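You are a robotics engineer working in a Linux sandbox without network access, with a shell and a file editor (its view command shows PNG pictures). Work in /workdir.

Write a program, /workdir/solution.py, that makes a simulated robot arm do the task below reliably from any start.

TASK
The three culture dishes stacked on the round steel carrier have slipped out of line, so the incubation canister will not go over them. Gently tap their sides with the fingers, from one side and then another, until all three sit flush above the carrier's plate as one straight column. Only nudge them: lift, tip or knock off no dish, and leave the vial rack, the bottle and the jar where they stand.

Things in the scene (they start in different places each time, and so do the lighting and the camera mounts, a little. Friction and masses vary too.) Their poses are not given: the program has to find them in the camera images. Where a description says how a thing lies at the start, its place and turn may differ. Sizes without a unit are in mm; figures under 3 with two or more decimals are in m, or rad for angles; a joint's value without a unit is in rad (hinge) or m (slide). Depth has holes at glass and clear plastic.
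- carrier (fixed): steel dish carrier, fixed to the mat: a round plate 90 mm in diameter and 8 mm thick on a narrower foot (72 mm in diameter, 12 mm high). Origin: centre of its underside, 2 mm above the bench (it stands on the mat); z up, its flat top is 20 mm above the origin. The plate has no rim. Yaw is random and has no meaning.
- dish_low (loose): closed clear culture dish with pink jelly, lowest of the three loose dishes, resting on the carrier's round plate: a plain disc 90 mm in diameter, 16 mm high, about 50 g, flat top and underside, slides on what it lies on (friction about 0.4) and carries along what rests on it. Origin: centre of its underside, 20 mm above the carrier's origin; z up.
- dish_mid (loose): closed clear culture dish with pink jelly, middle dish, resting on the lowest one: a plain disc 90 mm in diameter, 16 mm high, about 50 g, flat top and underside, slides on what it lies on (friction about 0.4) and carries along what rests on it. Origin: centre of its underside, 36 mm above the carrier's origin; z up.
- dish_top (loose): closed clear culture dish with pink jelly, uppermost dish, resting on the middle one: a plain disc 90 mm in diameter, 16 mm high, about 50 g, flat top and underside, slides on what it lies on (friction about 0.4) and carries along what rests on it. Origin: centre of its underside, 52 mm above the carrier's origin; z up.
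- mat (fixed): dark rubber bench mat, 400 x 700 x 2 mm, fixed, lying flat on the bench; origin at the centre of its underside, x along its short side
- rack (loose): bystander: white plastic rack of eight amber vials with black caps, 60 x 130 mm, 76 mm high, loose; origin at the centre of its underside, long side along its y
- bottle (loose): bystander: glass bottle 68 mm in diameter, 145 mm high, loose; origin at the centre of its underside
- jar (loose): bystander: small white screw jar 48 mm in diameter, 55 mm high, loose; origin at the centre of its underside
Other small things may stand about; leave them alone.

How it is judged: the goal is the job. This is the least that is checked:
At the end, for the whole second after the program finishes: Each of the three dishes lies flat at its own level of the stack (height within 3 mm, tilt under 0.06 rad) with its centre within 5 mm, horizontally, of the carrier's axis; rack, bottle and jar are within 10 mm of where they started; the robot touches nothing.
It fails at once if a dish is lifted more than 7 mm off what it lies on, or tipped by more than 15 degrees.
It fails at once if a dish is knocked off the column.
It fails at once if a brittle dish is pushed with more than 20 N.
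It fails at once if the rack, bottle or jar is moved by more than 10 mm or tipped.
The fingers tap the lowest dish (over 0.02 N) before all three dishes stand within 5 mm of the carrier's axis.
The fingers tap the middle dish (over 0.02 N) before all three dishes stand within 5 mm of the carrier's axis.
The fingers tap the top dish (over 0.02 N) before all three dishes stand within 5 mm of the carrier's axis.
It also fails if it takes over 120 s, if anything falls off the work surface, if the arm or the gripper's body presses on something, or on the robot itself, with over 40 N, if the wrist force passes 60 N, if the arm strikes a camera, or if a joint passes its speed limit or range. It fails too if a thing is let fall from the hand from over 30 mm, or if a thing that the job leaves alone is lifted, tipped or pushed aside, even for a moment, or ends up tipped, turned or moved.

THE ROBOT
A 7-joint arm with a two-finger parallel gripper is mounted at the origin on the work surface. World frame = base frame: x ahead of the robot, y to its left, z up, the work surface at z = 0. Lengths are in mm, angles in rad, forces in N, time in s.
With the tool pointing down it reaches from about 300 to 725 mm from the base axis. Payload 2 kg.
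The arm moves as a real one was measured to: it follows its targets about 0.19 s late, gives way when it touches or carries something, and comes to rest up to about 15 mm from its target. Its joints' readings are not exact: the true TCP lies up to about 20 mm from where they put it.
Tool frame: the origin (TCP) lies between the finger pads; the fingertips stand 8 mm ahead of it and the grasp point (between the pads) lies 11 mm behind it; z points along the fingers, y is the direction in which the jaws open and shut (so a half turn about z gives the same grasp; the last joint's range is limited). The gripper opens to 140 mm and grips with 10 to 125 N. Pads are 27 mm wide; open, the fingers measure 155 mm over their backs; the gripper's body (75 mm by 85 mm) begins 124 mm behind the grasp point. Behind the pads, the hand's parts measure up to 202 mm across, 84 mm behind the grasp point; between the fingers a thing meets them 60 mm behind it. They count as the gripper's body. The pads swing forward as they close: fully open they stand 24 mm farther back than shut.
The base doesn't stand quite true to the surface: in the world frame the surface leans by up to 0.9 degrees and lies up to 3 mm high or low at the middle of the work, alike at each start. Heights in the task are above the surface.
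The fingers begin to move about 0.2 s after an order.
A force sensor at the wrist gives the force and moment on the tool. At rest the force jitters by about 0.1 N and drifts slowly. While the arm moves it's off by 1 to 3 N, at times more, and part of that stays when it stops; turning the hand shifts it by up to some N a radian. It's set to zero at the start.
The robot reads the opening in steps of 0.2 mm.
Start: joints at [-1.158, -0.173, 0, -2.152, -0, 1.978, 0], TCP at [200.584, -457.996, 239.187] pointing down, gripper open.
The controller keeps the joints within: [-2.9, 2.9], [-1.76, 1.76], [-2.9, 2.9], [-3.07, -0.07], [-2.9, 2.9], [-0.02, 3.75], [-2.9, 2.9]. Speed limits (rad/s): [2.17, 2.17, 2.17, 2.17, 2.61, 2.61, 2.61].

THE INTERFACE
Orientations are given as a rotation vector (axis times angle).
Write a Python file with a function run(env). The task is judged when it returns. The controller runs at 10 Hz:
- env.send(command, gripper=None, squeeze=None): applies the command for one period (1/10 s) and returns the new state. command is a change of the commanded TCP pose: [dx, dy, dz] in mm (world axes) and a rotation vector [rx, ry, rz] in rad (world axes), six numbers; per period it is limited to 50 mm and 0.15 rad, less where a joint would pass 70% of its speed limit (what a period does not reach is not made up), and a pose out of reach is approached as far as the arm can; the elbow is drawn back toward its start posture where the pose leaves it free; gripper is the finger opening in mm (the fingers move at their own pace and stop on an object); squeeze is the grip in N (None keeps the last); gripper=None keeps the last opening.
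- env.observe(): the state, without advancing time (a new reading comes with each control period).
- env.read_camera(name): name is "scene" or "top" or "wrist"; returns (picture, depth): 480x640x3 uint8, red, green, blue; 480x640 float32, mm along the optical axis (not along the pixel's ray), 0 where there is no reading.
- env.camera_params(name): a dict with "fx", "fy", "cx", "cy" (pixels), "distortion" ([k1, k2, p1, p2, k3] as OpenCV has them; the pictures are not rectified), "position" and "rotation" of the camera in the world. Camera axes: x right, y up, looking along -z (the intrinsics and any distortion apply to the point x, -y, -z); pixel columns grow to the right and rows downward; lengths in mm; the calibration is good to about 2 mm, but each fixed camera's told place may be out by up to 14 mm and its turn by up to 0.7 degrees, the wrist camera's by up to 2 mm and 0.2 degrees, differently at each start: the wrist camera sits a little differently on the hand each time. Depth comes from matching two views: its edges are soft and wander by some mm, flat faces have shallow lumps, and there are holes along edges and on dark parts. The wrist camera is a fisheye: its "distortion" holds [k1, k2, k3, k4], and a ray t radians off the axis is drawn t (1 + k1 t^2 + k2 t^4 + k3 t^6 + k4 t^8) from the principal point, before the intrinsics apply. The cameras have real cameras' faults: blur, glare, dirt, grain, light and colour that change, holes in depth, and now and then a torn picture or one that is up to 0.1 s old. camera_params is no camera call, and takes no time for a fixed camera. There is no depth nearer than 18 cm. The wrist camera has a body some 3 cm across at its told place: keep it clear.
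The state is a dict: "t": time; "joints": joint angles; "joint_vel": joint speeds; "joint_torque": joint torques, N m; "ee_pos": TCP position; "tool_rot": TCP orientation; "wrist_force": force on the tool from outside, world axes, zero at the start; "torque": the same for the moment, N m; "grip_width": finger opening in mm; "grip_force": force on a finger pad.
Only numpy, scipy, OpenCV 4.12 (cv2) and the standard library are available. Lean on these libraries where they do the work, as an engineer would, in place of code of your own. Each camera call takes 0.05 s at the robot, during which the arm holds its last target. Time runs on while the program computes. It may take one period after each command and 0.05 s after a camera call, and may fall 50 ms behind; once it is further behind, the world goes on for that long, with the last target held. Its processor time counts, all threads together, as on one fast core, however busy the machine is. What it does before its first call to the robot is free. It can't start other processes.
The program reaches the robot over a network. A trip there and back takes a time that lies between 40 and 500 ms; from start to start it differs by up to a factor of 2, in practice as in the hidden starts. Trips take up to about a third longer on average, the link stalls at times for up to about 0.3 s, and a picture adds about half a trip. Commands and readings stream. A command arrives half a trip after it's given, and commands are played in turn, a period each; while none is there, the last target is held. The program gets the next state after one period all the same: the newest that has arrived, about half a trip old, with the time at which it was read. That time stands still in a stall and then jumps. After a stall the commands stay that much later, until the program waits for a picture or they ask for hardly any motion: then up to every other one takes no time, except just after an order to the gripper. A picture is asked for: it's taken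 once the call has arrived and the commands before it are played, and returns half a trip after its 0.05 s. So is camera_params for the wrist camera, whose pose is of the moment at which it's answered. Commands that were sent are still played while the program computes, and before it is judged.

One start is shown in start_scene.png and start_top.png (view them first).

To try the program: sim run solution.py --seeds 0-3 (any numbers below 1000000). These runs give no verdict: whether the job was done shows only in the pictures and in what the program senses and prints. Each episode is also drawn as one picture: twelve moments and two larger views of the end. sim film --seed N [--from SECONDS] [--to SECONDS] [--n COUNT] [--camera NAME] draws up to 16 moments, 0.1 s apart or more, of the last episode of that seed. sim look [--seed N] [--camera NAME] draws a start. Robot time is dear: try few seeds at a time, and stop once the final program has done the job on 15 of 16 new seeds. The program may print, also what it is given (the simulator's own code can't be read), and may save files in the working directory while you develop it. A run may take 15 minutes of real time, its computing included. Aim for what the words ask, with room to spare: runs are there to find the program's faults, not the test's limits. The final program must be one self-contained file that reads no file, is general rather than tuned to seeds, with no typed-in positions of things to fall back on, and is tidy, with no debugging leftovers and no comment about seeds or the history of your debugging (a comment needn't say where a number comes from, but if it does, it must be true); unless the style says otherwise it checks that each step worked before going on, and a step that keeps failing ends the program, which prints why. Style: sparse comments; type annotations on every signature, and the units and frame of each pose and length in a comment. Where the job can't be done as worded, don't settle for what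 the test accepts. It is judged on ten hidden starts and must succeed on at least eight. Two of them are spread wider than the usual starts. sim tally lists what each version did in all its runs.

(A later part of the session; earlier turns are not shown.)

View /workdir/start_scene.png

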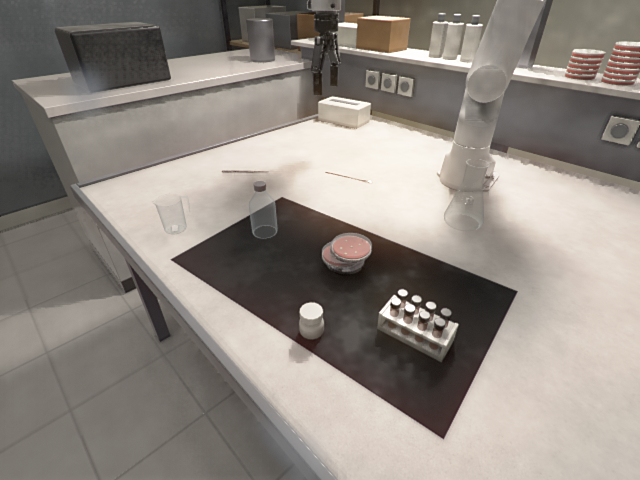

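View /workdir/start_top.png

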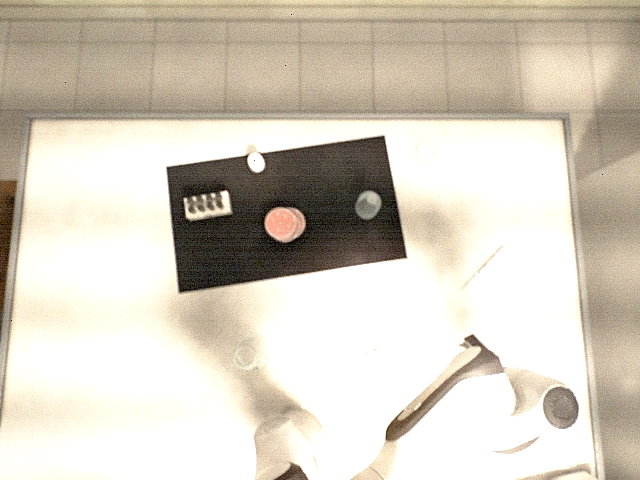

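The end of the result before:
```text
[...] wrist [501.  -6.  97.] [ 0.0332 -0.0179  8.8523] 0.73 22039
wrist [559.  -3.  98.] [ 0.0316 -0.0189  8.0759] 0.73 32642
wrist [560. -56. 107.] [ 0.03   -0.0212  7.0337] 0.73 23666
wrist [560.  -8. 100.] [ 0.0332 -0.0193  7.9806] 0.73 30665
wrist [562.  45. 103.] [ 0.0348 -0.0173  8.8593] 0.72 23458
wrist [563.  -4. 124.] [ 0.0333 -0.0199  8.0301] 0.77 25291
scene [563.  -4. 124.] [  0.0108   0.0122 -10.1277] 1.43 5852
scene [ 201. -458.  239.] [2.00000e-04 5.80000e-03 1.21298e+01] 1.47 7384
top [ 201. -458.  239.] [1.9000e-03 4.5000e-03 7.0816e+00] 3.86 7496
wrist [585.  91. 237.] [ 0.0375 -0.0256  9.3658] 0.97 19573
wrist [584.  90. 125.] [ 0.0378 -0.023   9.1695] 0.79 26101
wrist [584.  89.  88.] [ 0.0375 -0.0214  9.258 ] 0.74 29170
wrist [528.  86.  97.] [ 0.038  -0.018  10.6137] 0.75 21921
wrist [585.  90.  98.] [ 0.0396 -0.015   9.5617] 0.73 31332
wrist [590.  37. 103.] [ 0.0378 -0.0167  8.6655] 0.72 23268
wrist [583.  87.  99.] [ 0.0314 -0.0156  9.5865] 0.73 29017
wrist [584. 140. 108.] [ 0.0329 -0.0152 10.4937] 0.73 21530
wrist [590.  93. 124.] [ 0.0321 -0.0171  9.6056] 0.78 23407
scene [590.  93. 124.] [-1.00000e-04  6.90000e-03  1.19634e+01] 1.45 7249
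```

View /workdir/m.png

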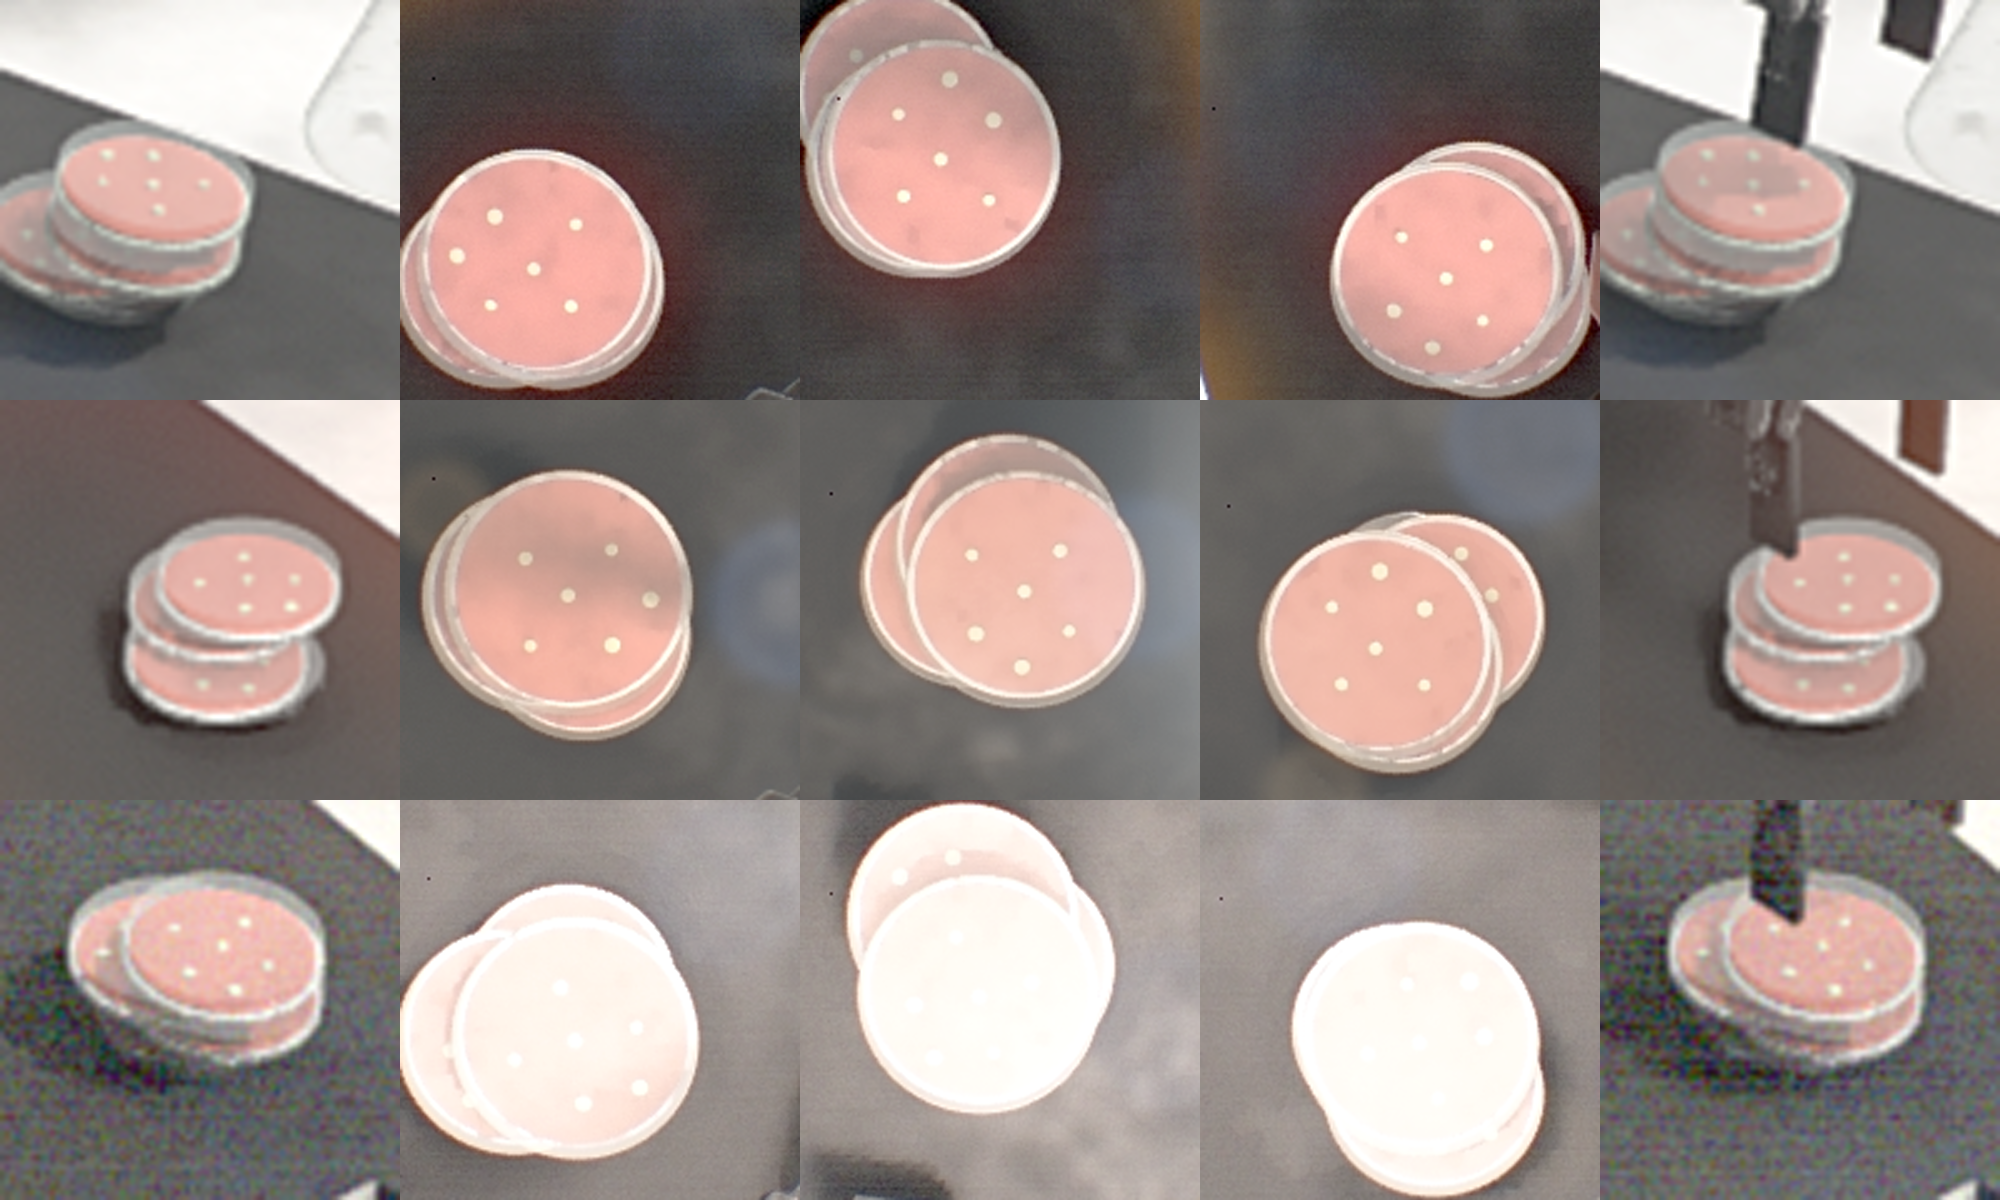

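```bash
cd /workdir; cat > kin.py <<'E'
import numpy as np
from scipy.spatial.transform import Rotation as R
DH=[(0,333,0),(0,0,-1),(0,316,1),(82.5,0,1),(-82.5,384,-1),(0,0,1),(88,0,1)]
def fk(q,L=107):
    T=np.eye(4);Z=[];O=[]
    for (a,d,al),t in zip(DH,q):
        ca,sa=np.cos(al*np.pi/2),np.sin(al*np.pi/2);c,s=np.cos(t),np.sin(t)
        T=T@np.array([[c,-s,0,a],[s*ca,c*ca,-sa,-d*sa],[s*sa,c*sa,ca,d*ca],[0,0,0,1]])
        Z.append(T[:3,2]);O.append(T[:3,3])
    p=T[:3,3]+L*T[:3,2];Z=np.array(Z);O=np.array(O)
    return p,T[:3,:3],np.vstack([np.cross(Z,p-O).T,Z.T])
E
cat > v3.py <<'E'
import pickle,glob
from kin import *
np.set_printoptions(linewidth=220,suppress=True,precision=1)
shots,log=pickle.load(open('data/a_586_89.pkl','rb'))
for c,r,o in log[::80]:
    p,M,J=fk(o['joints']); print(M.T@(o['ee_pos']-p),(R.from_matrix(M).inv()*R.from_rotvec(o['tool_rot'])).as_rotvec()*1000)
L=107+(M.T@(o['ee_pos']-p))[2]
for c,r,o in log[:200]:
    p,M,J=fk(o['joints'],L); e=np.r_[c-o['ee_pos'],(R.from_rotvec(r)*R.from_rotvec(o['tool_rot']).inv()).as_rotvec()]
    print('%.2f'%o['t'],c,o['ee_pos'],np.linalg.pinv(J)@e*1000,(o['joint_vel']*1000).round())
E
python3 v3.py | cut -c1-200
```

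```text
[  0.   -0.  235.9] [ 0. -0. -0.]
[  0.   -0.  235.9] [ 0. -0.  0.]
[  0.   -0.  235.9] [0. 0. 0.]
[ -0.    0.  235.9] [-0. -0.  0.]
[ -0.    0.  235.9] [-0. -0.  0.]
1.67 [ 201.3 -457.1  238.9] [ 200.6 -458.1  238.9] [ 1.  -1.8  1.  -2.   0.2  0.1 -0.2] [-0. -0.  1. -2.  3.  1. -1.]
1.73 [ 203.3 -454.3  238.9] [ 200.6 -458.1  238.9] [ 3.9 -7.3  3.8 -7.7  0.7  0.5 -0.6] [-2. -1.  0.  1.  1.  2. -2.]
1.82 [ 206.5 -449.7  238.9] [ 200.6 -458.1  238.9] [  8.5 -16.1   8.5 -17.1   1.6   1.1  -1.4] [ 0.  1.  1.  0.  2. -1.  1.]
1.93 [ 210.9 -443.4  238.9] [ 200.6 -458.1  238.9] [ 14.9 -28.   14.9 -29.9   2.8   1.9  -2.5] [-3. -2. -2. -1.  0.  3.  1.]
2.08 [ 216.4 -435.6  239. ] [ 200.6 -458.1  238.9] [ 22.9 -43.1  22.8 -46.    4.3   2.9  -3.8] [-3. -1.  1.  0.  1. -4. -3.]
2.17 [ 223.  -426.3  239. ] [ 200.6 -458.1  238.9] [ 32.3 -60.9  32.3 -65.    6.    4.1  -5.4] [-1. -2.  0.  5. -3.  1. -2.]
2.27 [ 230.5 -415.6  239. ] [ 200.6 -458.1  238.9] [ 43.2 -81.4  43.1 -86.9   8.1   5.5  -7.2] [ 1.  2.  2. -2. -0.  2. -1.]
2.38 [ 238.9 -403.6  239. ] [ 200.6 -458.1  238.9] [  55.4 -104.4   55.3 -111.4   10.4    7.1   -9.3] [ 0.  1.  6. -3. -4.  1. -0.]
2.40 [ 248.2 -390.4  239.1] [ 200.7 -458.   238.9] [  68.7 -129.6   68.6 -138.3   12.9    8.8  -11.6] [-3. -2.  7.  2. -1.  0. -2.]
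2.50 [ 258.3 -376.2  239.1] [ 201.7 -457.4  238.7] [  82.3 -156.4   81.8 -166.4   16.3   10.6  -14.2] [ 2. -1. 37. -9.  1.  0. -1.]
2.60 [ 269.  -360.9  239.1] [ 204.2 -455.4  237.8] [  95.2 -183.6   94.1 -193.5   20.7   12.3  -16.9] [ 33.   0.  57. -27.   1.  -2.   1.]
2.67 [ 280.4 -344.7  239.1] [ 207.  -453.1  236.9] [ 109.1 -211.3  107.3 -221.    25.4   14.   -19.3] [ 57. -13.  63. -47.  -2.   1.   2.]
2.77 [ 292.4 -327.7  239.2] [ 212.3 -447.8  235.7] [ 121.3 -233.7  118.2 -241.2   31.9   14.7  -20.9] [ 86. -64.  83. -87.  -0.  -0.  -2.]
2.99 [ 304.8 -310.   239.2] [ 227.7 -429.3  235.2] [ 123.6 -222.   116.5 -221.8   45.2    9.4  -18.7] [ 141. -166.  105. -162.    3.   -5.   -3.]
3.07 [ 317.7 -291.7  239.2] [ 233.6 -421.4  235.5] [ 137.2 -232.5  127.8 -230.2   54.5    7.1  -18.6] [ 154. -182.  118. -175.    8.   -2.    1.]
3.17 [ 331.  -272.8  239.3] [ 242.5 -409.4  235.9] [ 148.6 -232.3  136.4 -226.2   64.     3.1  -16.8] [ 172. -199.  129. -186.   40.   -4.   -4.]
3.28 [ 344.6 -253.5  239.3] [ 254.3 -393.6  236.3] [ 157.8 -222.   142.8 -210.8   72.3   -2.   -13. ] [ 198. -203.  140. -192.   57.   -2.    3.]
3.38 [ 358.4 -233.9  239.4] [ 265.3 -378.8  236.5] [ 168.4 -212.9  151.  -197.1   79.7   -6.4   -8.5] [ 220. -201.  150. -187.   69.    1.    3.]
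3.48 [ 372.4 -214.1  239.4] [ 275.9 -364.4  236.6] [ 179.4 -203.   160.3 -182.9   86.8  -10.6   -3.3] [ 243. -196.  160. -179.   79.   -4.   -1.]
3.52 [ 386.5 -194.1  239.4] [ 281.9 -356.2  236.6] [ 196.7 -206.2  176.1 -182.8   95.2  -13.4    0.4] [ 252. -189.  165. -172.   82.    1.   -0.]
3.62 [ 400.6 -174.   239.5] [ 294.3 -339.1  236.7] [ 205.2 -185.6  184.1 -158.2  100.8  -17.2    8.6] [ 274. -173.  169. -152.   88.    1.   -3.]
3.70 [ 414.6 -154.   239.5] [ 303.9 -325.8  236.7] [ 216.9 -171.7  195.9 -141.3  106.8  -19.9   16. ] [ 285. -161.  174. -138.   92.    0.   -3.]
3.80 [ 428.6 -134.2  239.6] [ 316.9 -307.5  236.8] [ 222.1 -143.4  203.  -110.8  109.5  -21.8   25.8] [ 310. -136.  178. -115.   93.    1.   21.]
3.90 [ 442.4 -114.6  239.6] [ 330.3 -288.5  236.9] [ 225.  -111.6  208.9  -78.3  110.1  -22.5   33.9] [ 327. -105.  186.  -83.   95.    4.   46.]
4.05 [456.  -95.3 239.6] [ 350.7 -259.1  237.1] [211.6 -57.  202.7 -26.4 101.1 -20.4  41.3] [348. -55. 189. -34.  83.  -1.  72.]
4.12 [469.3 -76.4 239.7] [ 361.  -244.   237.1] [215.4 -30.8 210.9  -1.2  99.8 -19.   46.3] [353. -25. 189.  -3.  78.  -1.  82.]
4.19 [482.2 -58.1 239.7] [ 370.  -230.3  237.1] [219.7  -5.6 220.3  23.3  98.1 -17.4  51.1] [358.  -7. 187.  -2.  69.   2.  84.]
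4.29 [494.6 -40.4 239.7] [ 382.2 -209.3  236.3] [212.2  34.2 221.   61.3  89.3 -14.   55.8] [359.  -2. 184.   1.  59.  -4.  92.]
4.48 [506.6 -23.4 239.8] [ 402.8 -168.7  235.7] [173.2 105.8 198.4 124.9  62.5  -7.2  58. ] [353.  27. 177.  59.  27.   2.  94.]
4.57 [518.   -7.2 239.8] [ 412.2 -151.8  236.6] [165.8 139.8 200.1 153.7  52.5  -4.3  60.8] [354.  83. 175. 118.  15.   1. 103.]
4.59 [528.8   8.  239.8] [ 415.2 -146.8  236.9] [175.6 159.2 215.3 172.1  51.7  -3.2  65.4] [346. 102. 170. 136.   5.   4. 102.]
4.69 [538.8  22.3 239.9] [ 427.3 -127.1  238. ] [160.  191.1 209.3 198.2  34.6  -0.7  66.4] [336. 175. 156. 191.   3.   2. 103.]
4.78 [548.1  35.5 239.9] [ 438.9 -108.9  238.6] [146.6 215.  203.8 218.9  16.2   0.9  67.6] [327. 229. 149. 231.   3.  -3.  92.]
4.88 [556.5  47.5 239.9] [451.6 -89.1 238.9] [131.1 232.9 194.3 235.3  -6.1   1.2  68.4] [315. 273. 134. 268.   6.   3.  86.]
4.98 [564.   58.2 239.9] [464.2 -69.3 238.9] [116.7 244.5 183.2 246.9 -29.6   0.   69.2] [304. 304. 119. 289.  -2.   2.  82.]
5.15 [570.6  67.5 240. ] [484.8 -37.2 239. ] [ 91.1 240.7 153.1 245.1 -64.   -5.5  67.3] [294. 339.  92. 326. -64.  -1.  81.]
5.28 [576.1  75.3 240. ] [500.1 -15.2 239. ] [ 78.2 231.3 129.9 239.  -78.6 -13.5  62.9] [247. 309.  59. 296. -88.  -1. 103.]
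5.38 [580.5  81.6 240. ] [508.   -4.5 238.2] [ 75.7 226.9 120.8 238.8 -85.2 -19.   59.8] [161. 234.  19. 214. -90.   1.  24.]
5.49 [583.7  86.2 240. ] [516.4   4.5 238. ] [ 73.3 217.5 110.9 232.5 -86.8 -24.8  61.1] [ 198.  261.   18.  270. -111.    2.   22.]
5.59 [585.7  89.  240. ] [525.7  15.7 238.4] [ 67.4 203.4  96.2 220.1 -86.1 -31.   58.6] [ 255.  298.   18.  311. -127.    1.   57.]
5.65 [586.4  89.9 240. ] [531.5  23.4 238.6] [ 62.5 192.4  85.6 210.  -84.3 -34.6  55.2] [ 272.  308.   18.  317. -130.    2.   70.]
5.68 [586.4  89.9 240. ] [534.8  27.9 238.7] [ 59.1 184.4  78.9 202.6 -82.4 -36.6  52.6] [ 279.  309.    8.  325. -132.   -1.   74.]
5.78 [586.4  89.9 240. ] [544.5  41.5 238.7] [ 48.9 159.1  59.6 179.1 -75.1 -41.9  44.6] [ 268.  308.    1.  316. -128.   -2.   67.]
5.95 [586.4  89.9 240. ] [559.1  61.4 238. ] [ 33.6 115.4  33.7 138.1 -59.6 -47.8  33.6] [ 212.  278.   -0.  296. -110.  -24.   41.]
6.05 [586.4  89.9 240. ] [566.1  71.3 237.5] [ 25.5  90.7  22.1 113.5 -50.2 -46.8  29. ] [197. 246. -23. 275. -90. -48.  24.]
6.17 [586.4  89.9 240. ] [573.1  80.8 237.2] [ 17.2  63.6  11.8  84.9 -39.5 -42.6  25.3] [193. 199. -75. 227. -67. -50.   6.]
6.28 [586.4  89.9 240. ] [577.5  86.2 237. ] [ 12.1  45.8   6.3  65.4 -32.6 -38.6  23.6] [ 181.  156. -101.  186.  -47.  -49.    1.]
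6.34 [586.4  89.9 240. ] [579.8  88.9 236.9] [  9.5  36.2   3.8  54.7 -29.  -36.1  22.5] [ 166.  126. -105.  155.  -26.  -37.    3.]
6.44 [586.4  89.9 240. ] [582.3  91.5 236.7] [  6.8  25.6   1.4  42.8 -25.3 -33.   21.1] [ 146.   77. -117.   97.  -12.  -30.   -1.]
8.40 [586.4  89.9 233.9] [585.4  90.6 236.5] [  3.7  16.4   0.8  16.5 -12.7 -12.6  12.4] [ 1. -0. -2. -1. -1.  0. -1.]
8.47 [586.4  89.9 218.2] [585.4  90.6 236.5] [  4.1  24.3   0.6 -14.1 -15.2  25.6  13.9] [ 3.  4.  1. -1. -0. -0. -0.]
8.50 [586.4  89.9 196.7] [585.4  90.6 236.5] [  4.5  35.1   0.3 -56.  -18.6  77.9  16. ] [ 3. -0. -0.  2.  1.  0.  1.]
8.60 [586.4  89.9 173.3] [585.4  90.6 236.5] [   5.    46.9   -0.  -101.6  -22.3  134.9   18.3] [ 1. -1. -3. -2.  1. -1. -0.]
8.78 [586.4  89.9 151.8] [585.4  90.6 236.5] [   5.4   57.7   -0.3 -143.5  -25.7  187.2   20.4] [ 2.  0.  1.  2.  1.  1. -1.]
8.88 [586.4  89.9 136.1] [585.4  90.6 236.5] [   5.7   65.7   -0.5 -174.1  -28.2  225.5   21.9] [ 0.  2.  1.  4.  1. -0.  3.]
8.92 [586.4  89.9 130. ] [585.4  90.6 236.5] [   5.9   68.7   -0.6 -186.   -29.2  240.3   22.5] [ 2. -1. -0.  0. -1.  1.  2.]
8.96 [586.4  89.9 130. ] [585.4  90.6 236.5] [   5.9   68.7   -0.6 -186.   -29.2  240.3   22.5] [-1.  1. -1. -1.  3.  2.  2.]
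9.06 [586.4  89.9 130. ] [585.4  90.5 236.5] [   5.9   68.6   -0.6 -185.9  -29.1  240.3   22.4] [ 21.   4. -21.  -5.   2.  -0.   2.]
9.28 [586.4  89.9 130. ] [584.1  90.4 226. ] [   5.9   61.7   -0.9 -170.1  -28.2  229.2   21.5] [  82.  119.  -92. -162.   -1.  238.   -1.]
9.41 [586.4  89.9 130. ] [584.7  91.2 204. ] [   6.6   54.4   -1.6 -123.9  -29.9  180.    22.4] [  91.  204.  -97. -312.   -1.  472.   -0.]
9.45 [586.4  89.9 130. ] [584.7  91.5 194.4] [   6.9   50.    -2.  -105.3  -30.4  158.6   22.8] [  90.  227.  -97. -323.   -9.  500.   -3.]
9.57 [586.4  89.9 130. ] [584.2  91.8 165.8] [  7.4  30.7  -2.6 -57.1 -28.6  97.1  23.9] [  92.  257.  -97. -286.  -32.  485.    2.]
9.61 [586.4  89.9 130. ] [583.9  91.8 156.2] [  7.4  22.1  -2.7 -43.4 -27.2  77.1  24. ] [  88.  248.  -93. -256.  -35.  452.   -1.]
9.71 [586.4  89.9 130. ] [582.8  91.8 137.4] [  7.3   2.2  -2.6 -20.7 -23.6  39.9  23.8] [  83.  177.  -88. -145.  -19.  285.    0.]
11.47 [586.4  89.9 125.8] [584.3  90.5 124.9] [  4.   -9.5  -1.3 -14.1 -10.4  20.5  15.5] [-0. -1.  2.  1.  0. -0.  2.]
11.55 [586.4  89.9 115.9] [584.3  90.5 124.9] [  4.6   2.6  -1.9 -24.6 -12.9  43.   17. ] [ 1. -1.  1.  3. -1.  6. -3.]
11.65 [586.4  89.9 104.1] [584.3  90.5 124.9] [  5.3  17.1  -2.7 -37.2 -15.8  69.9  18.7] [ 0.  2.  1. -1. -2. -2.  5.]
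11.78 [586.4  89.9  94.2] [584.3  90.5 124.9] [  5.8  29.2  -3.3 -47.7 -18.2  92.4  20.2] [-2.  2.  2.  1.  1. -2.  1.]
11.88 [586.4  89.9  90. ] [584.3  90.5 124.9] [  6.1  34.3  -3.5 -52.1 -19.3 101.9  20.8] [-1. -1.  1. -2. -1.  3.  0.]
11.96 [586.4  89.9  90. ] [584.3  90.5 124.9] [  6.1  34.3  -3.5 -52.1 -19.3 101.9  20.8] [-1.  0. -0.  1.  1.  4. -2.]
11.97 [586.4  89.9  90. ] [584.3  90.5 124.9] [  6.1  34.3  -3.5 -52.1 -19.3 101.9  20.8] [ 0.  1.  2.  0.  1.  1. -0.]
12.07 [586.4  89.9  90. ] [584.4  90.4 124.9] [  6.   34.3  -3.5 -52.1 -19.1 101.6  20.7] [ 19.  -2. -16.  -3.   2.  11.   1.]
12.30 [586.4  89.9  90. ] [585.2  90.1 122.5] [  5.9  34.2  -3.  -44.9 -17.3  89.6  19.6] [ 43.  21. -49. -95.  -1. 148.  -1.]
12.39 [586.4  89.9  90. ] [584.8  90.  116.4] [  5.9  30.6  -2.9 -32.8 -16.4  72.   19.1] [  49.   83.  -51. -128.   -2.  219.   -2.]
12.49 [586.4  89.9  90. ] [583.9  90.1 106.2] [  5.9  20.5  -2.8 -18.7 -15.2  48.7  18.4] [  53.  136.  -54. -107.    0.  222.    3.]
12.59 [586.4  89.9  90. ] [582.9  90.1  96.1] [  5.8   7.5  -2.6  -9.5 -13.8  29.6  17.6] [ 50. 124. -57. -50.  -3. 147.   0.]
12.66 [586.4  89.9  90. ] [582.6  90.1  91.5] [  5.6   0.3  -2.4  -7.1 -12.9  22.   17. ] [ 41.  91. -43. -16.  -3.  82.   1.]
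14.34 [580.2  89.9  91. ] [583.7  88.8  88. ] [  3.2 -24.5   0.5 -30.3  -2.   19.6  11.4] [ 3. -0.  1. -1. -4.  2. -2.]
14.45 [565.3  89.9  93.5] [583.7  88.8  88. ] [  3.4 -67.9   3.  -86.6   2.1  32.6  12.6] [-2.  1.  4. -2.  2.  1.  0.]
14.55 [547.5  89.9  96.5] [583.7  88.8  88. ] [   3.6 -119.8    6.  -153.8    7.    48.2   14.2] [-2.  0. -2.  2. -2. -1.  0.]
14.63 [532.6  89.9  99. ] [583.7  88.8  88. ] [   3.8 -163.2    8.4 -210.1   11.1   61.2   15.4] [-0. -1.  1. -1.  1.  2. -0.]
14.73 [526.4  89.9 100. ] [583.7  88.8  88. ] [   3.9 -181.4    9.5 -233.7   12.8   66.7   16. ] [-0. -2. -1. -2. -1. -1.  3.]
14.84 [526.4  89.9 100. ] [583.7  88.8  88. ] [   3.9 -181.4    9.5 -233.7   12.8   66.7   16. ] [ 2. -1. -3.  1. -2.  3. -2.]
14.94 [526.4  89.9 100. ] [583.7  88.8  88. ] [   3.9 -181.4    9.5 -233.7   12.8   66.7   15.9] [ 8.  0. -5.  1. -2. -1. -1.]
15.06 [526.4  89.9 100. ] [582.4  89.   87.5] [   3.6 -179.6    9.2 -229.6   13.1   65.5   15.9] [  21.  -59.  -10. -111.   -1.   33.   -2.]
15.16 [526.4  89.9 100. ] [575.9  89.1  86.5] [   3.1 -165.7    8.3 -205.5   13.8   58.3   15.6] [  30. -216.   -1. -320.    1.   65.    0.]
15.25 [526.4  89.9 100. ] [565.1  89.   86.8] [   2.2 -139.     6.7 -165.5   14.8   48.3   15.2] [  43. -353.    1. -449.   -1.   70.    6.]
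15.35 [526.4  89.9 100. ] [551.2  88.8  89.2] [   0.9 -100.4    4.4 -114.3   15.9   38.1   13.1] [  50. -402.   -6. -461.    2.   53.   22.]
15.44 [526.4  89.9 100. ] [540.2  88.6  92.6] [ -0.3 -66.1   2.4 -74.1  16.   31.6  10.8] [  46. -337.  -16. -355.   10.   36.   16.]
15.44 [526.4  89.9 100. ] [540.2  88.6  92.6] [ -0.3 -66.1   2.4 -74.1  16.   31.6  10.8] [  46. -337.  -16. -355.   10.   36.   16.]
16.97 [526.6  89.9 100. ] [527.9  85.6  96.9] [  0.4 -19.7   2.5 -21.   15.4  18.1   1.8] [-0. -2. -3.  1. -2. -1.  2.]
17.07 [527.3  89.9 100. ] [527.9  85.6  96.9] [ -0.5 -17.9   3.2 -18.7  15.   17.6 -16.3] [-2.  1.  3.  1.  5. -1. -0.]
17.17 [528.5  89.9 100. ] [527.9  85.6  96.9] [ -1.9 -15.    4.5 -14.9  14.2  16.9 -45.3] [-1.  3.  2. -1. -2.  4.  2.]
17.35 [530.   89.9 100. ] [527.9  85.6  96.9] [ -3.8 -11.2   6.1  -9.9  13.2  15.8 -84.2] [-3.  3.  1.  1. -0. -3.  2.]
17.49 [531.8  89.9 100. ] [527.9  85.6  96.9] [  -6.1   -6.5    8.2   -3.6   12.    14.5 -132.2] [ 1.  2.  2. -1. -1. -4. -2.]
17.59 [534.   89.9 100. ] [527.9  85.6  96.9] [  -8.8   -0.9   10.5    3.6   10.5   13.  -188.2] [-3.  2. -2. -1. -3. -2. -2.]
17.67 [536.4  89.9 100. ] [527.9  85.6  96.9] [ -11.9    5.3   13.2   11.9    8.9   11.3 -251.3] [-1. -4. -2.  0.  2.  3. -1.]
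17.77 [539.1  89.9 100. ] [527.9  85.6  96.9] [ -15.3   12.2   16.2   20.9    7.1    9.4 -320.5] [ 5. -0. -9. -2. -2. -0.  1.]
17.88 [542.   89.9 100. ] [528.   85.9  96.9] [ -19.1   19.5   19.1   30.6    5.3    7.2 -395.1] [ 16.   0. -10.   0.  -1.   4.  -2.]
17.98 [545.   89.9 100. ] [528.   86.5  96.9] [ -23.4   27.4   21.7   40.9    3.5    4.7 -469.4] [  18.   -5.   -3.    2.   -2.    6. -120.]
18.07 [548.2  89.9 100. ] [528.   87.   96.9] [ -27.1   35.6   23.8   51.7    2.     1.9 -533.8] [  10.    3.   -8.    0.    0.    6. -264.]
18.18 [551.4  89.9 100. ] [528.3  87.1  97. ] [ -30.    44.    25.8   62.9    0.8   -1.3 -586.3] [   4.   -4.   -7.    1.   -3.    8. -385.]
18.27 [554.7  89.9 100. ] [528.6  86.8  97.1] [ -32.3   52.7   27.8   74.3   -0.3   -4.7 -633.2] [  -1.   -1.   -5.    1.    0.    8. -482.]
18.37 [558.1  89.9 100. ] [529.   86.5  97.2] [ -34.    61.4   29.3   85.8   -1.1   -8.2 -668.5] [  -2.    1.   -6.    3.    3.    6. -566.]
18.47 [561.4  89.9 100. ] [529.7  86.3  97.7] [ -35.5   70.1   30.3   96.1   -1.5  -11.  -696. ] [  -3.   -4.   -3.   20.    1.    5. -636.]
18.58 [564.6  89.9 100. ] [531.7  86.5  99.1] [ -36.7   78.2   30.4  103.5   -0.6  -13.6 -705. ] [  -1.   17.    0.   48.   -2.   -2. -707.]
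18.68 [567.8  89.9 100. ] [534.3  86.9 100.1] [ -38.8   83.7   31.3  108.7   -0.   -16.3 -716.5] [  -0.   46.   -1.   72.    2.    2. -759.]
18.78 [570.9  89.9 100. ] [537.4  87.5 100.6] [ -41.4   86.3   32.7  111.8    0.2  -19.5 -719.7] [   0.   68.    3.   90.    1.    3. -797.]
18.88 [573.7  89.9 100. ] [540.7  88.1 100.6] [ -44.1   86.5   34.4  113.2   -0.   -22.8 -714.6] [  -1.   84.    5.  103.   -2.   -4. -830.]
18.98 [576.4  89.9 100. ] [544.2  88.8 100.3] [ -46.5   85.    36.1  113.1   -0.4  -26.2 -701.3] [   0.   90.   -1.  111.    1.    0. -849.]
19.08 [578.8  89.9 100. ] [548.   89.2 100. ] [ -48.1   82.5   37.5  111.8   -0.6  -29.5 -679.8] [ -11.   92.   -2.  113.   -4.   -2. -867.]
19.15 [581.   89.9 100. ] [550.6  89.3  99.8] [ -49.8   82.3   39.4  112.6   -1.1  -32.2 -678.7] [ -19.   91.    2.  113.    0.   -1. -871.]
19.25 [582.8  89.9 100. ] [554.6  89.1  99.6] [ -49.3   78.3   40.   109.1   -1.1  -35.1 -640.3] [ -19.   92.   -1.  111.    0.    2. -877.]
19.35 [584.4  89.9 100. ] [558.6  88.8  99.4] [ -47.6   73.6   39.8  104.3   -1.1  -37.6 -593.4] [ -21.   90.   -0.  113.    2.   -3. -859.]
19.44 [585.5  89.9 100. ] [562.2  88.6  99.3] [ -45.4   68.8   38.9   99.2   -1.   -39.8 -545.2] [ -17.   90.    3.  112.    0.   -1. -836.]
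19.54 [586.2  89.9 100. ] [566.   88.5  99.1] [ -41.6   62.4   36.4   92.    -1.1  -41.5 -481.5] [ -31.   87.   19.  106.   -0.   -6. -800.]
19.68 [586.4  89.9 100. ] [570.2  88.9  98.9] [ -34.7   52.7   30.7   80.    -1.8  -40.9 -384. ] [ -28.   79.   26.  102.    0.  -27. -741.]
19.77 [586.4  89.9 100. ] [573.   89.2  98.8] [ -29.    45.4   25.7   70.5   -2.3  -39.1 -311.7] [ -26.   72.   28.  102.   -1.  -27. -691.]
19.89 [586.4  89.9 100. ] [575.9  89.5  98.8] [ -22.5   37.6   20.    59.9   -2.6  -36.4 -235.1] [ -25.   66.   19.   97.    2.  -30. -610.]
19.99 [586.4  89.9 100. ] [577.9  89.7  98.7] [ -18.2   31.9   16.3   52.4   -2.6  -34.4 -187.7] [ -17.   51.   13.   69.    0.  -22. -428.]
20.05 [586.4  89.9 100. ] [578.9  89.7  98.6] [ -15.8   29.1   14.2   48.6   -2.6  -33.4 -162. ] [ -10.   49.    7.   67.    1.  -19. -445.]
20.15 [586.4  89.9 100. ] [580.5  89.9  98.6] [ -11.8   24.7   10.5   42.6   -2.2  -31.6 -119.1] [  -5.   42.    4.   64.    1.  -17. -411.]
20.23 [586.4  89.9 100. ] [581.6  90.   98.6] [ -9.1  21.6   7.9  38.3  -1.9 -30.2 -90.4] [  -0.   40.    2.   57.    5.  -17. -360.]
20.29 [586.4  89.9 100. ] [582.4  90.1  98.6] [ -7.   19.2   5.9  34.9  -1.5 -29.2 -68.5] [  -2.   38.    3.   51.    5.  -19. -295.]
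20.39 [586.4  89.9 100. ] [583.5  90.3  98.5] [ -4.6  16.1   3.6  30.7  -1.1 -27.9 -43.7] [  -1.   23.    3.   38.   -1.  -14. -191.]
22.15 [586.4  84.7 101. ] [584.8  89.7  98.3] [ -7.    8.5  -1.6  23.3   1.1 -27.5 -25.1] [ 2.  1.  2.  1.  0. -0.  2.]
22.33 [586.4  72.3 103.5] [584.8  89.7  98.3] [-20.8  -0.3  -9.   18.1   4.6 -30.8 -48.3] [-2. -2.  1.  0. -1. -2. -2.]
22.44 [586.4  57.5 106.5] [584.8  89.7  98.3] [-37.3 -10.8 -17.9  11.8   8.7 -34.7 -75.9] [-2.  3. -4.  2. -2. -2.  3.]
22.54 [586.4  45.1 109. ] [584.8  89.7  98.3] [-51.1 -19.6 -25.3   6.5  12.2 -38.  -99.1] [ 1.  2. -3. -2.  0.  2.  2.]
22.66 [586.4  39.9 110. ] [584.8  89.7  98.3] [ -56.9  -23.3  -28.4    4.3   13.6  -39.4 -108.8] [ 1. -1.  1. -1. -0.  2.  3.]
22.76 [586.4  39.9 110. ] [584.8  89.7  98.3] [ -56.9  -23.2  -28.4    4.3   13.6  -39.4 -108.8] [-1. -1. -2. -4. -0.  1.  0.]
22.85 [586.4  39.9 110. ] [584.9  88.8  98.3] [ -56.1  -23.1  -27.9    4.4   13.8  -39.2 -107.1] [  1.  -5. -35.  -0.  -0.  -6. -39.]
22.95 [586.4  39.9 110. ] [585.4  84.4  98.4] [-51.9 -22.2 -25.2   5.   14.6 -38.1 -99.5] [  -2.    2. -114.    9.   -1.  -21. -126.]
23.07 [586.4  39.9 110. ] [586.8  72.5  98.8] [-40.4 -20.2 -17.8   5.9  16.1 -35.5 -80.4] [ -69.    1. -136.   15.   -1.  -31. -205.]
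23.17 [586.4  39.9 110. ] [588.3  60.7  99.4] [-28.7 -18.7 -10.2   6.1  16.2 -33.6 -62.6] [ -96.   -1.  -75.   19.    1.  -24. -163.]
23.27 [586.4  39.9 110. ] [589.3  50.9 100.1] [-18.7 -17.6  -4.    5.6  16.  -31.4 -46.3] [ -87.   -5.  -71.   14.    3.  -28. -156.]
23.34 [586.4  39.9 110. ] [589.7  44.3 100.8] [-12.  -16.2   0.1   5.3  15.9 -29.5 -35.4] [ -73.  -18.  -55.    9.    3.  -22. -129.]
23.44 [586.4  39.9 110. ] [590.   38.3 101.8] [ -6.  -14.3   3.8   5.3  15.8 -27.7 -25.8] [-37. -17. -23.   2.   1. -13. -61.]
25.25 [586.4  40.1 110. ] [589.9  36.7 102.7] [ -3.5 -12.3   4.2   5.5  15.9 -26.  -15.3] [ 1.  0. -0.  1.  0.  4. -2.]
25.35 [586.4  40.7 109.8] [589.9  36.7 102.7] [ -1.1 -11.9   2.8   5.7  16.2 -26.    3.8] [ 0.  0. -2. -2.  0.  0. -0.]
25.45 [586.4  41.7 109.7] [589.9  36.7 102.7] [  2.7 -11.4   0.6   6.1  16.6 -25.9  34.4] [-0. -2. -2.  1. -1. -2.  1.]
25.55 [586.4  42.9 109.4] [589.9  36.7 102.7] [  7.8 -10.6  -2.4   6.5  17.2 -25.9  75.5] [ 1. -3.  1.  1.  0.  1.  2.]
25.65 [586.4  44.5 109.1] [589.9  36.7 102.7] [ 14.   -9.7  -6.1   7.1  18.  -25.8 126.2] [-1.  2. -1.  1. -0.  2. -2.]
25.74 [586.4  46.3 108.7] [589.9  36.7 102.7] [ 21.3  -8.6 -10.4   7.7  18.8 -25.7 185.3] [ 1. -1. -3.  2.  6. -0.  2.]
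25.78 [586.4  48.3 108.3] [589.9  36.7 102.7] [ 29.6  -7.4 -15.3   8.5  19.7 -25.6 252. ] [ 1.  1.  0. -2.  1.  1. -1.]
25.99 [586.4  50.5 107.9] [589.9  36.7 102.7] [ 38.7  -6.  -20.6   9.3  20.7 -25.5 325.1] [ 1.  3.  2.  1.  0. -3. -2.]
26.09 [586.4  52.9 107.4] [589.9  36.9 102.7] [ 48.5  -4.7 -26.5   9.9  20.8 -25.  403.8] [ 3. -0. -1.  3. 24. -2. -2.]
26.19 [586.4  55.4 106.9] [589.8  37.6 102.7] [ 58.8  -3.7 -32.6   9.9  19.  -23.9 482.6] [  1.   0.   2.   0.  29.  -1. 123.]
26.29 [586.4  58.1 106.4] [589.8  38.  102.7] [ 67.6  -2.6 -37.3  10.   18.  -22.7 548.6] [  8.  -1.  -8.  -2.  12.  -0. 275.]
26.39 [586.4  60.8 105.8] [589.7  38.8 102.6] [ 75.2  -1.2 -41.4  10.3  18.1 -21.8 606.8] [ 32.   1. -19.  -0.   6.   4. 374.]
26.49 [586.4  63.6 105.3] [589.6  40.2 102.6] [ 81.1   0.2 -44.8  10.9  18.5 -20.9 653.8] [ 59.   2. -27.   1.  11.  -2. 491.]
26.53 [586.4  66.3 104.7] [589.6  40.9 102.6] [ 89.7   1.7 -49.9  11.5  19.4 -20.2 723.6] [ 64.   1. -34.  -1.   9.   2. 532.]
26.63 [586.4  69.1 104.2] [589.4  42.9 102.6] [ 93.5   3.4 -52.5  12.3  19.9 -19.5 756. ] [ 73.   0. -36.   1.   9.   1. 617.]
26.73 [586.4  71.8 103.6] [589.3  45.2 102.6] [ 96.    5.1 -54.4  13.2  20.4 -18.8 779. ] [ 86.   1. -43.   2.  12.   0. 692.]
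26.89 [586.4  74.5 103.1] [589.   49.  102.6] [ 91.8   6.9 -52.3  14.2  20.2 -18.  747.8] [ 90.  -0. -49.  -2.   9.   0. 783.]
26.92 [586.4  77.  102.6] [588.9  49.6 102.6] [ 99.7   8.4 -56.9  14.9  21.1 -17.4 811.2] [ 92.  -0. -51.  -2.   9.   3. 794.]
26.92 [586.4  79.4 102.1] [588.9  49.6 102.6] [109.4   9.8 -62.7  15.6  22.2 -17.  889.9] [ 92.  -0. -51.  -2.   9.   3. 794.]
27.18 [586.4  81.6 101.7] [588.3  56.5 102.6] [ 90.2  11.8 -51.6  16.8  20.6 -16.1 736.6] [ 96.   3. -53.   1.  13.   1. 880.]
27.27 [586.4  83.6 101.3] [588.   59.  102.6] [ 88.2  13.2 -50.5  17.6  20.6 -15.5 721.3] [ 93.  -2. -50.   0.  13.  -2. 894.]
27.38 [586.4  85.4 100.9] [587.7  61.8 102.6] [ 84.2  14.5 -48.2  18.4  20.4 -14.9 690. ] [ 94.   1. -50.   1.  11.   1. 904.]
27.40 [586.4  87.  100.6] [587.7  62.4 102.6] [ 87.6  15.6 -50.3  19.   20.9 -14.6 717.9] [ 95.  -1. -47.  -1.  17.  -3. 904.]
27.49 [586.4  88.2 100.3] [587.4  64.7 102.7] [ 83.9  16.7 -48.5  19.8  21.2 -14.5 691.3] [ 79.  -4. -35.   1.  12.   1. 661.]
27.59 [586.4  89.2 100.2] [587.2  66.9 102.7] [ 78.8  17.3 -45.4  20.   20.3 -13.9 649.3] [ 72.   2. -43.  -0.  13.   0. 776.]
27.77 [586.4  89.7 100. ] [586.7  70.8 102.5] [ 63.2  17.4 -35.6  20.1  18.6 -13.1 519.1] [ 80.   3. -38.   2.   6.   2. 819.]
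27.89 [586.4  89.9 100. ] [586.2  73.7 102.1] [ 52.2  16.8 -29.3  20.1  17.8 -12.7 430.8] [ 80.   9. -39.  -1.   9.  -1. 794.]
27.99 [586.4  89.9 100. ] [585.6  76.1 101.6] [ 42.5  15.8 -23.9  19.9  17.1 -12.4 353.6] [ 71.   9. -29.   0.   5.  -0. 745.]
28.05 [586.4  89.9 100. ] [585.3  77.4 101.3] [ 37.2  15.2 -20.9  19.8  16.7 -12.1 311. ] [ 66.  10. -31.   3.  10.   1. 713.]
28.07 [586.4  89.9 100. ] [585.2  78.  101.1] [ 35.   14.9 -19.6  19.8  16.5 -12.  293.3] [ 65.   6. -26.   2.   6.  -1. 695.]
28.18 [586.4  89.9 100. ] [584.8  79.9 100.6] [ 26.7  13.9 -14.8  19.5  15.7 -11.7 227.1] [ 51.   7. -22.   0.   3.   1. 626.]
28.38 [586.4  89.9 100. ] [584.   83.   99.8] [ 13.3  12.3  -6.6  19.   14.  -11.  118.3] [ 29.   6.  -8.  -4.   4.   3. 457.]
28.42 [586.4  89.9 100. ] [583.9  83.4  99.7] [ 11.1  12.   -5.2  18.9  13.7 -10.9 100.3] [ 25.   4.  -4.  -0.  -3.   2. 418.]
28.42 [586.4  89.9 100. ] [583.9  83.4  99.7] [ 11.1  12.   -5.2  18.9  13.7 -10.9 100.3] [ 25.   4.  -4.  -0.  -3.   2. 418.]
28.67 [586.4  89.9 100. ] [583.5  85.2  99.3] [  2.6  10.9   0.3  18.5  12.3 -10.3  29.8] [  2.   1.  -2.  -1.  -2.  -2. 145.]
28.71 [586.4  89.9 100. ] [583.5  85.2  99.2] [  2.7  10.9   0.2  18.5  12.4 -10.4  30.9] [ -4.   3.   2.  -4.  -1.   2. 102.]
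28.79 [586.4  89.9 100. ] [583.4  85.2  99.2] [  3.8  10.9  -1.   18.6  12.7 -10.4  42.8] [-2. -2. -2.  0. -1. -2. 54.]
28.89 [586.4  89.9 100. ] [583.4  85.2  99.2] [  6.3  11.   -3.6  18.8  13.4 -10.6  68.1] [-1.  1. -0. -1.  0. -1. 24.]
29.04 [586.4  89.9 100. ] [583.4  85.2  99.2] [  9.8  11.2  -7.2  19.   14.4 -10.9 104.7] [ 2. -3.  0.  2. -1. -1.  7.]
29.15 [586.4  89.9 100. ] [583.4  85.2  99.2] [ 14.4  11.4 -11.9  19.3  15.7 -11.2 151.7] [ 2.  4. -1. -1. -1.  3.  5.]
29.25 [586.4  89.9 100. ] [583.4  85.2  99.2] [ 19.7  11.7 -17.5  19.7  17.3 -11.7 207. ] [ 0. -2.  1.  4. -1. -0.  2.]
29.35 [586.4  89.9 100. ] [583.4  85.2  99.2] [ 25.7  12.  -23.7  20.1  19.  -12.1 269.3] [-2.  3.  2. -0. -3. -1.  5.]
29.48 [586.4  89.9 100. ] [583.4  85.2  99.2] [ 32.4  12.3 -30.5  20.5  20.9 -12.6 337.8] [-1. -2. -1.  1.  2.  4.  1.]
29.57 [586.4  89.9 100. ] [583.5  85.2  99.2] [ 39.4  12.7 -37.8  21.   22.8 -13.1 410.7] [-2.  1. -3. -2.  0.  2. 30.]
29.67 [586.4  89.9 100. ] [583.5  85.2  99.2] [ 46.5  13.  -45.2  21.4  24.8 -13.7 484.1] [-2. -2. -2. -3. -2.  1. 91.]
29.77 [586.4  89.9 100. ] [583.4  85.2  99.2] [ 53.2  13.4 -52.   21.9  26.7 -14.2 552.6] [ -1.   4.  -2.   4.   0.   2. 183.]
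29.80 [586.4  89.9 100. ] [583.4  85.2  99.2] [ 60.7  13.7 -59.8  22.3  28.8 -14.7 630. ] [ -1.  -0.   3.   1.  -2.  -4. 212.]
29.90 [586.4  89.9 100. ] [583.4  85.2  99.2] [ 66.4  14.  -65.7  22.7  30.3 -15.1 689.4] [  4.   2.  -2.  -2.   3.  -4. 309.]
30.00 [586.4  89.9 100. ] [583.4  85.2  99.2] [ 71.3  14.2 -70.7  23.   31.7 -15.5 739.8] [  1.   1.  -3.  -2.   0.  -4. 405.]
30.15 [586.4  89.9 100. ] [583.5  85.2  99.2] [ 72.9  14.3 -72.3  23.1  32.1 -15.6 755.6] [  0.   2.   2.   1.  -1.  -1. 535.]
30.15 [586.4  89.9 100. ] [583.5  85.2  99.2] [ 81.   14.7 -80.7  23.6  34.3 -16.2 839.5] [  0.   2.   2.   1.  -1.  -1. 535.]
30.38 [586.4  89.9 100. ] [583.4  85.2  99.2] [ 75.2  14.4 -74.7  23.3  32.7 -15.8 779.5] [  1.   2.  -0.   3.   4.   0. 690.]
30.49 [586.4  89.9 100. ] [583.5  85.1  99.2] [ 75.4  14.4 -74.8  23.3  32.8 -15.8 780.9] [ 22.   1. -30.   2.   9.  -2. 744.]
30.59 [586.4  89.9 100. ] [583.5  85.1  99.2] [ 75.3  14.4 -74.6  23.3  32.8 -15.8 779.1] [ 41.  -2. -44.  -2.  13.  -0. 783.]
30.67 [586.4  89.9 100. ] [583.5  85.   99.2] [ 76.2  14.5 -75.5  23.3  33.1 -15.9 788.5] [ 47.   1. -49.  -0.  14.   3. 808.]
30.69 [586.4  89.9 100. ] [583.5  85.   99.2] [ 80.4  14.7 -79.8  23.6  34.3 -16.2 830.9] [ 45.   2. -50.   4.  15.  -1. 815.]
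30.79 [586.4  89.9 100. ] [583.4  85.1  99.1] [ 77.7  14.7 -77.2  23.5  33.7 -16.1 804. ] [ 56.   2. -58.   2.  17.   3. 835.]
30.98 [586.4  89.9 100. ] [583.4  85.2  99.1] [ 67.2  14.2 -66.6  22.9  31.2 -15.4 696.5] [ 50.   6. -52.  -1.  16.  -2. 855.]
31.07 [586.4  89.9 100. ] [583.4  85.2  99.1] [ 62.7  14.  -62.   22.6  30.  -15.1 650.2] [ 46.   3. -50.   2.  13.  -0. 850.]
31.16 [586.4  89.9 100. ] [583.4  85.2  99. ] [ 58.6  13.8 -57.9  22.4  29.  -14.9 608.8] [ 46.   2. -44.  -1.  14.   0. 842.]
31.26 [586.4  89.9 100. ] [583.4  85.2  99. ] [ 52.3  13.5 -51.5  22.   27.3 -14.5 544.2] [ 42.  -0. -43.  -1.  12.   1. 819.]
31.38 [586.4  89.9 100. ] [583.4  85.2  99. ] [ 43.9  13.  -42.8  21.4  25.  -13.8 457.5] [ 35.  -0. -41.  -3.  11.  -2. 780.]
```

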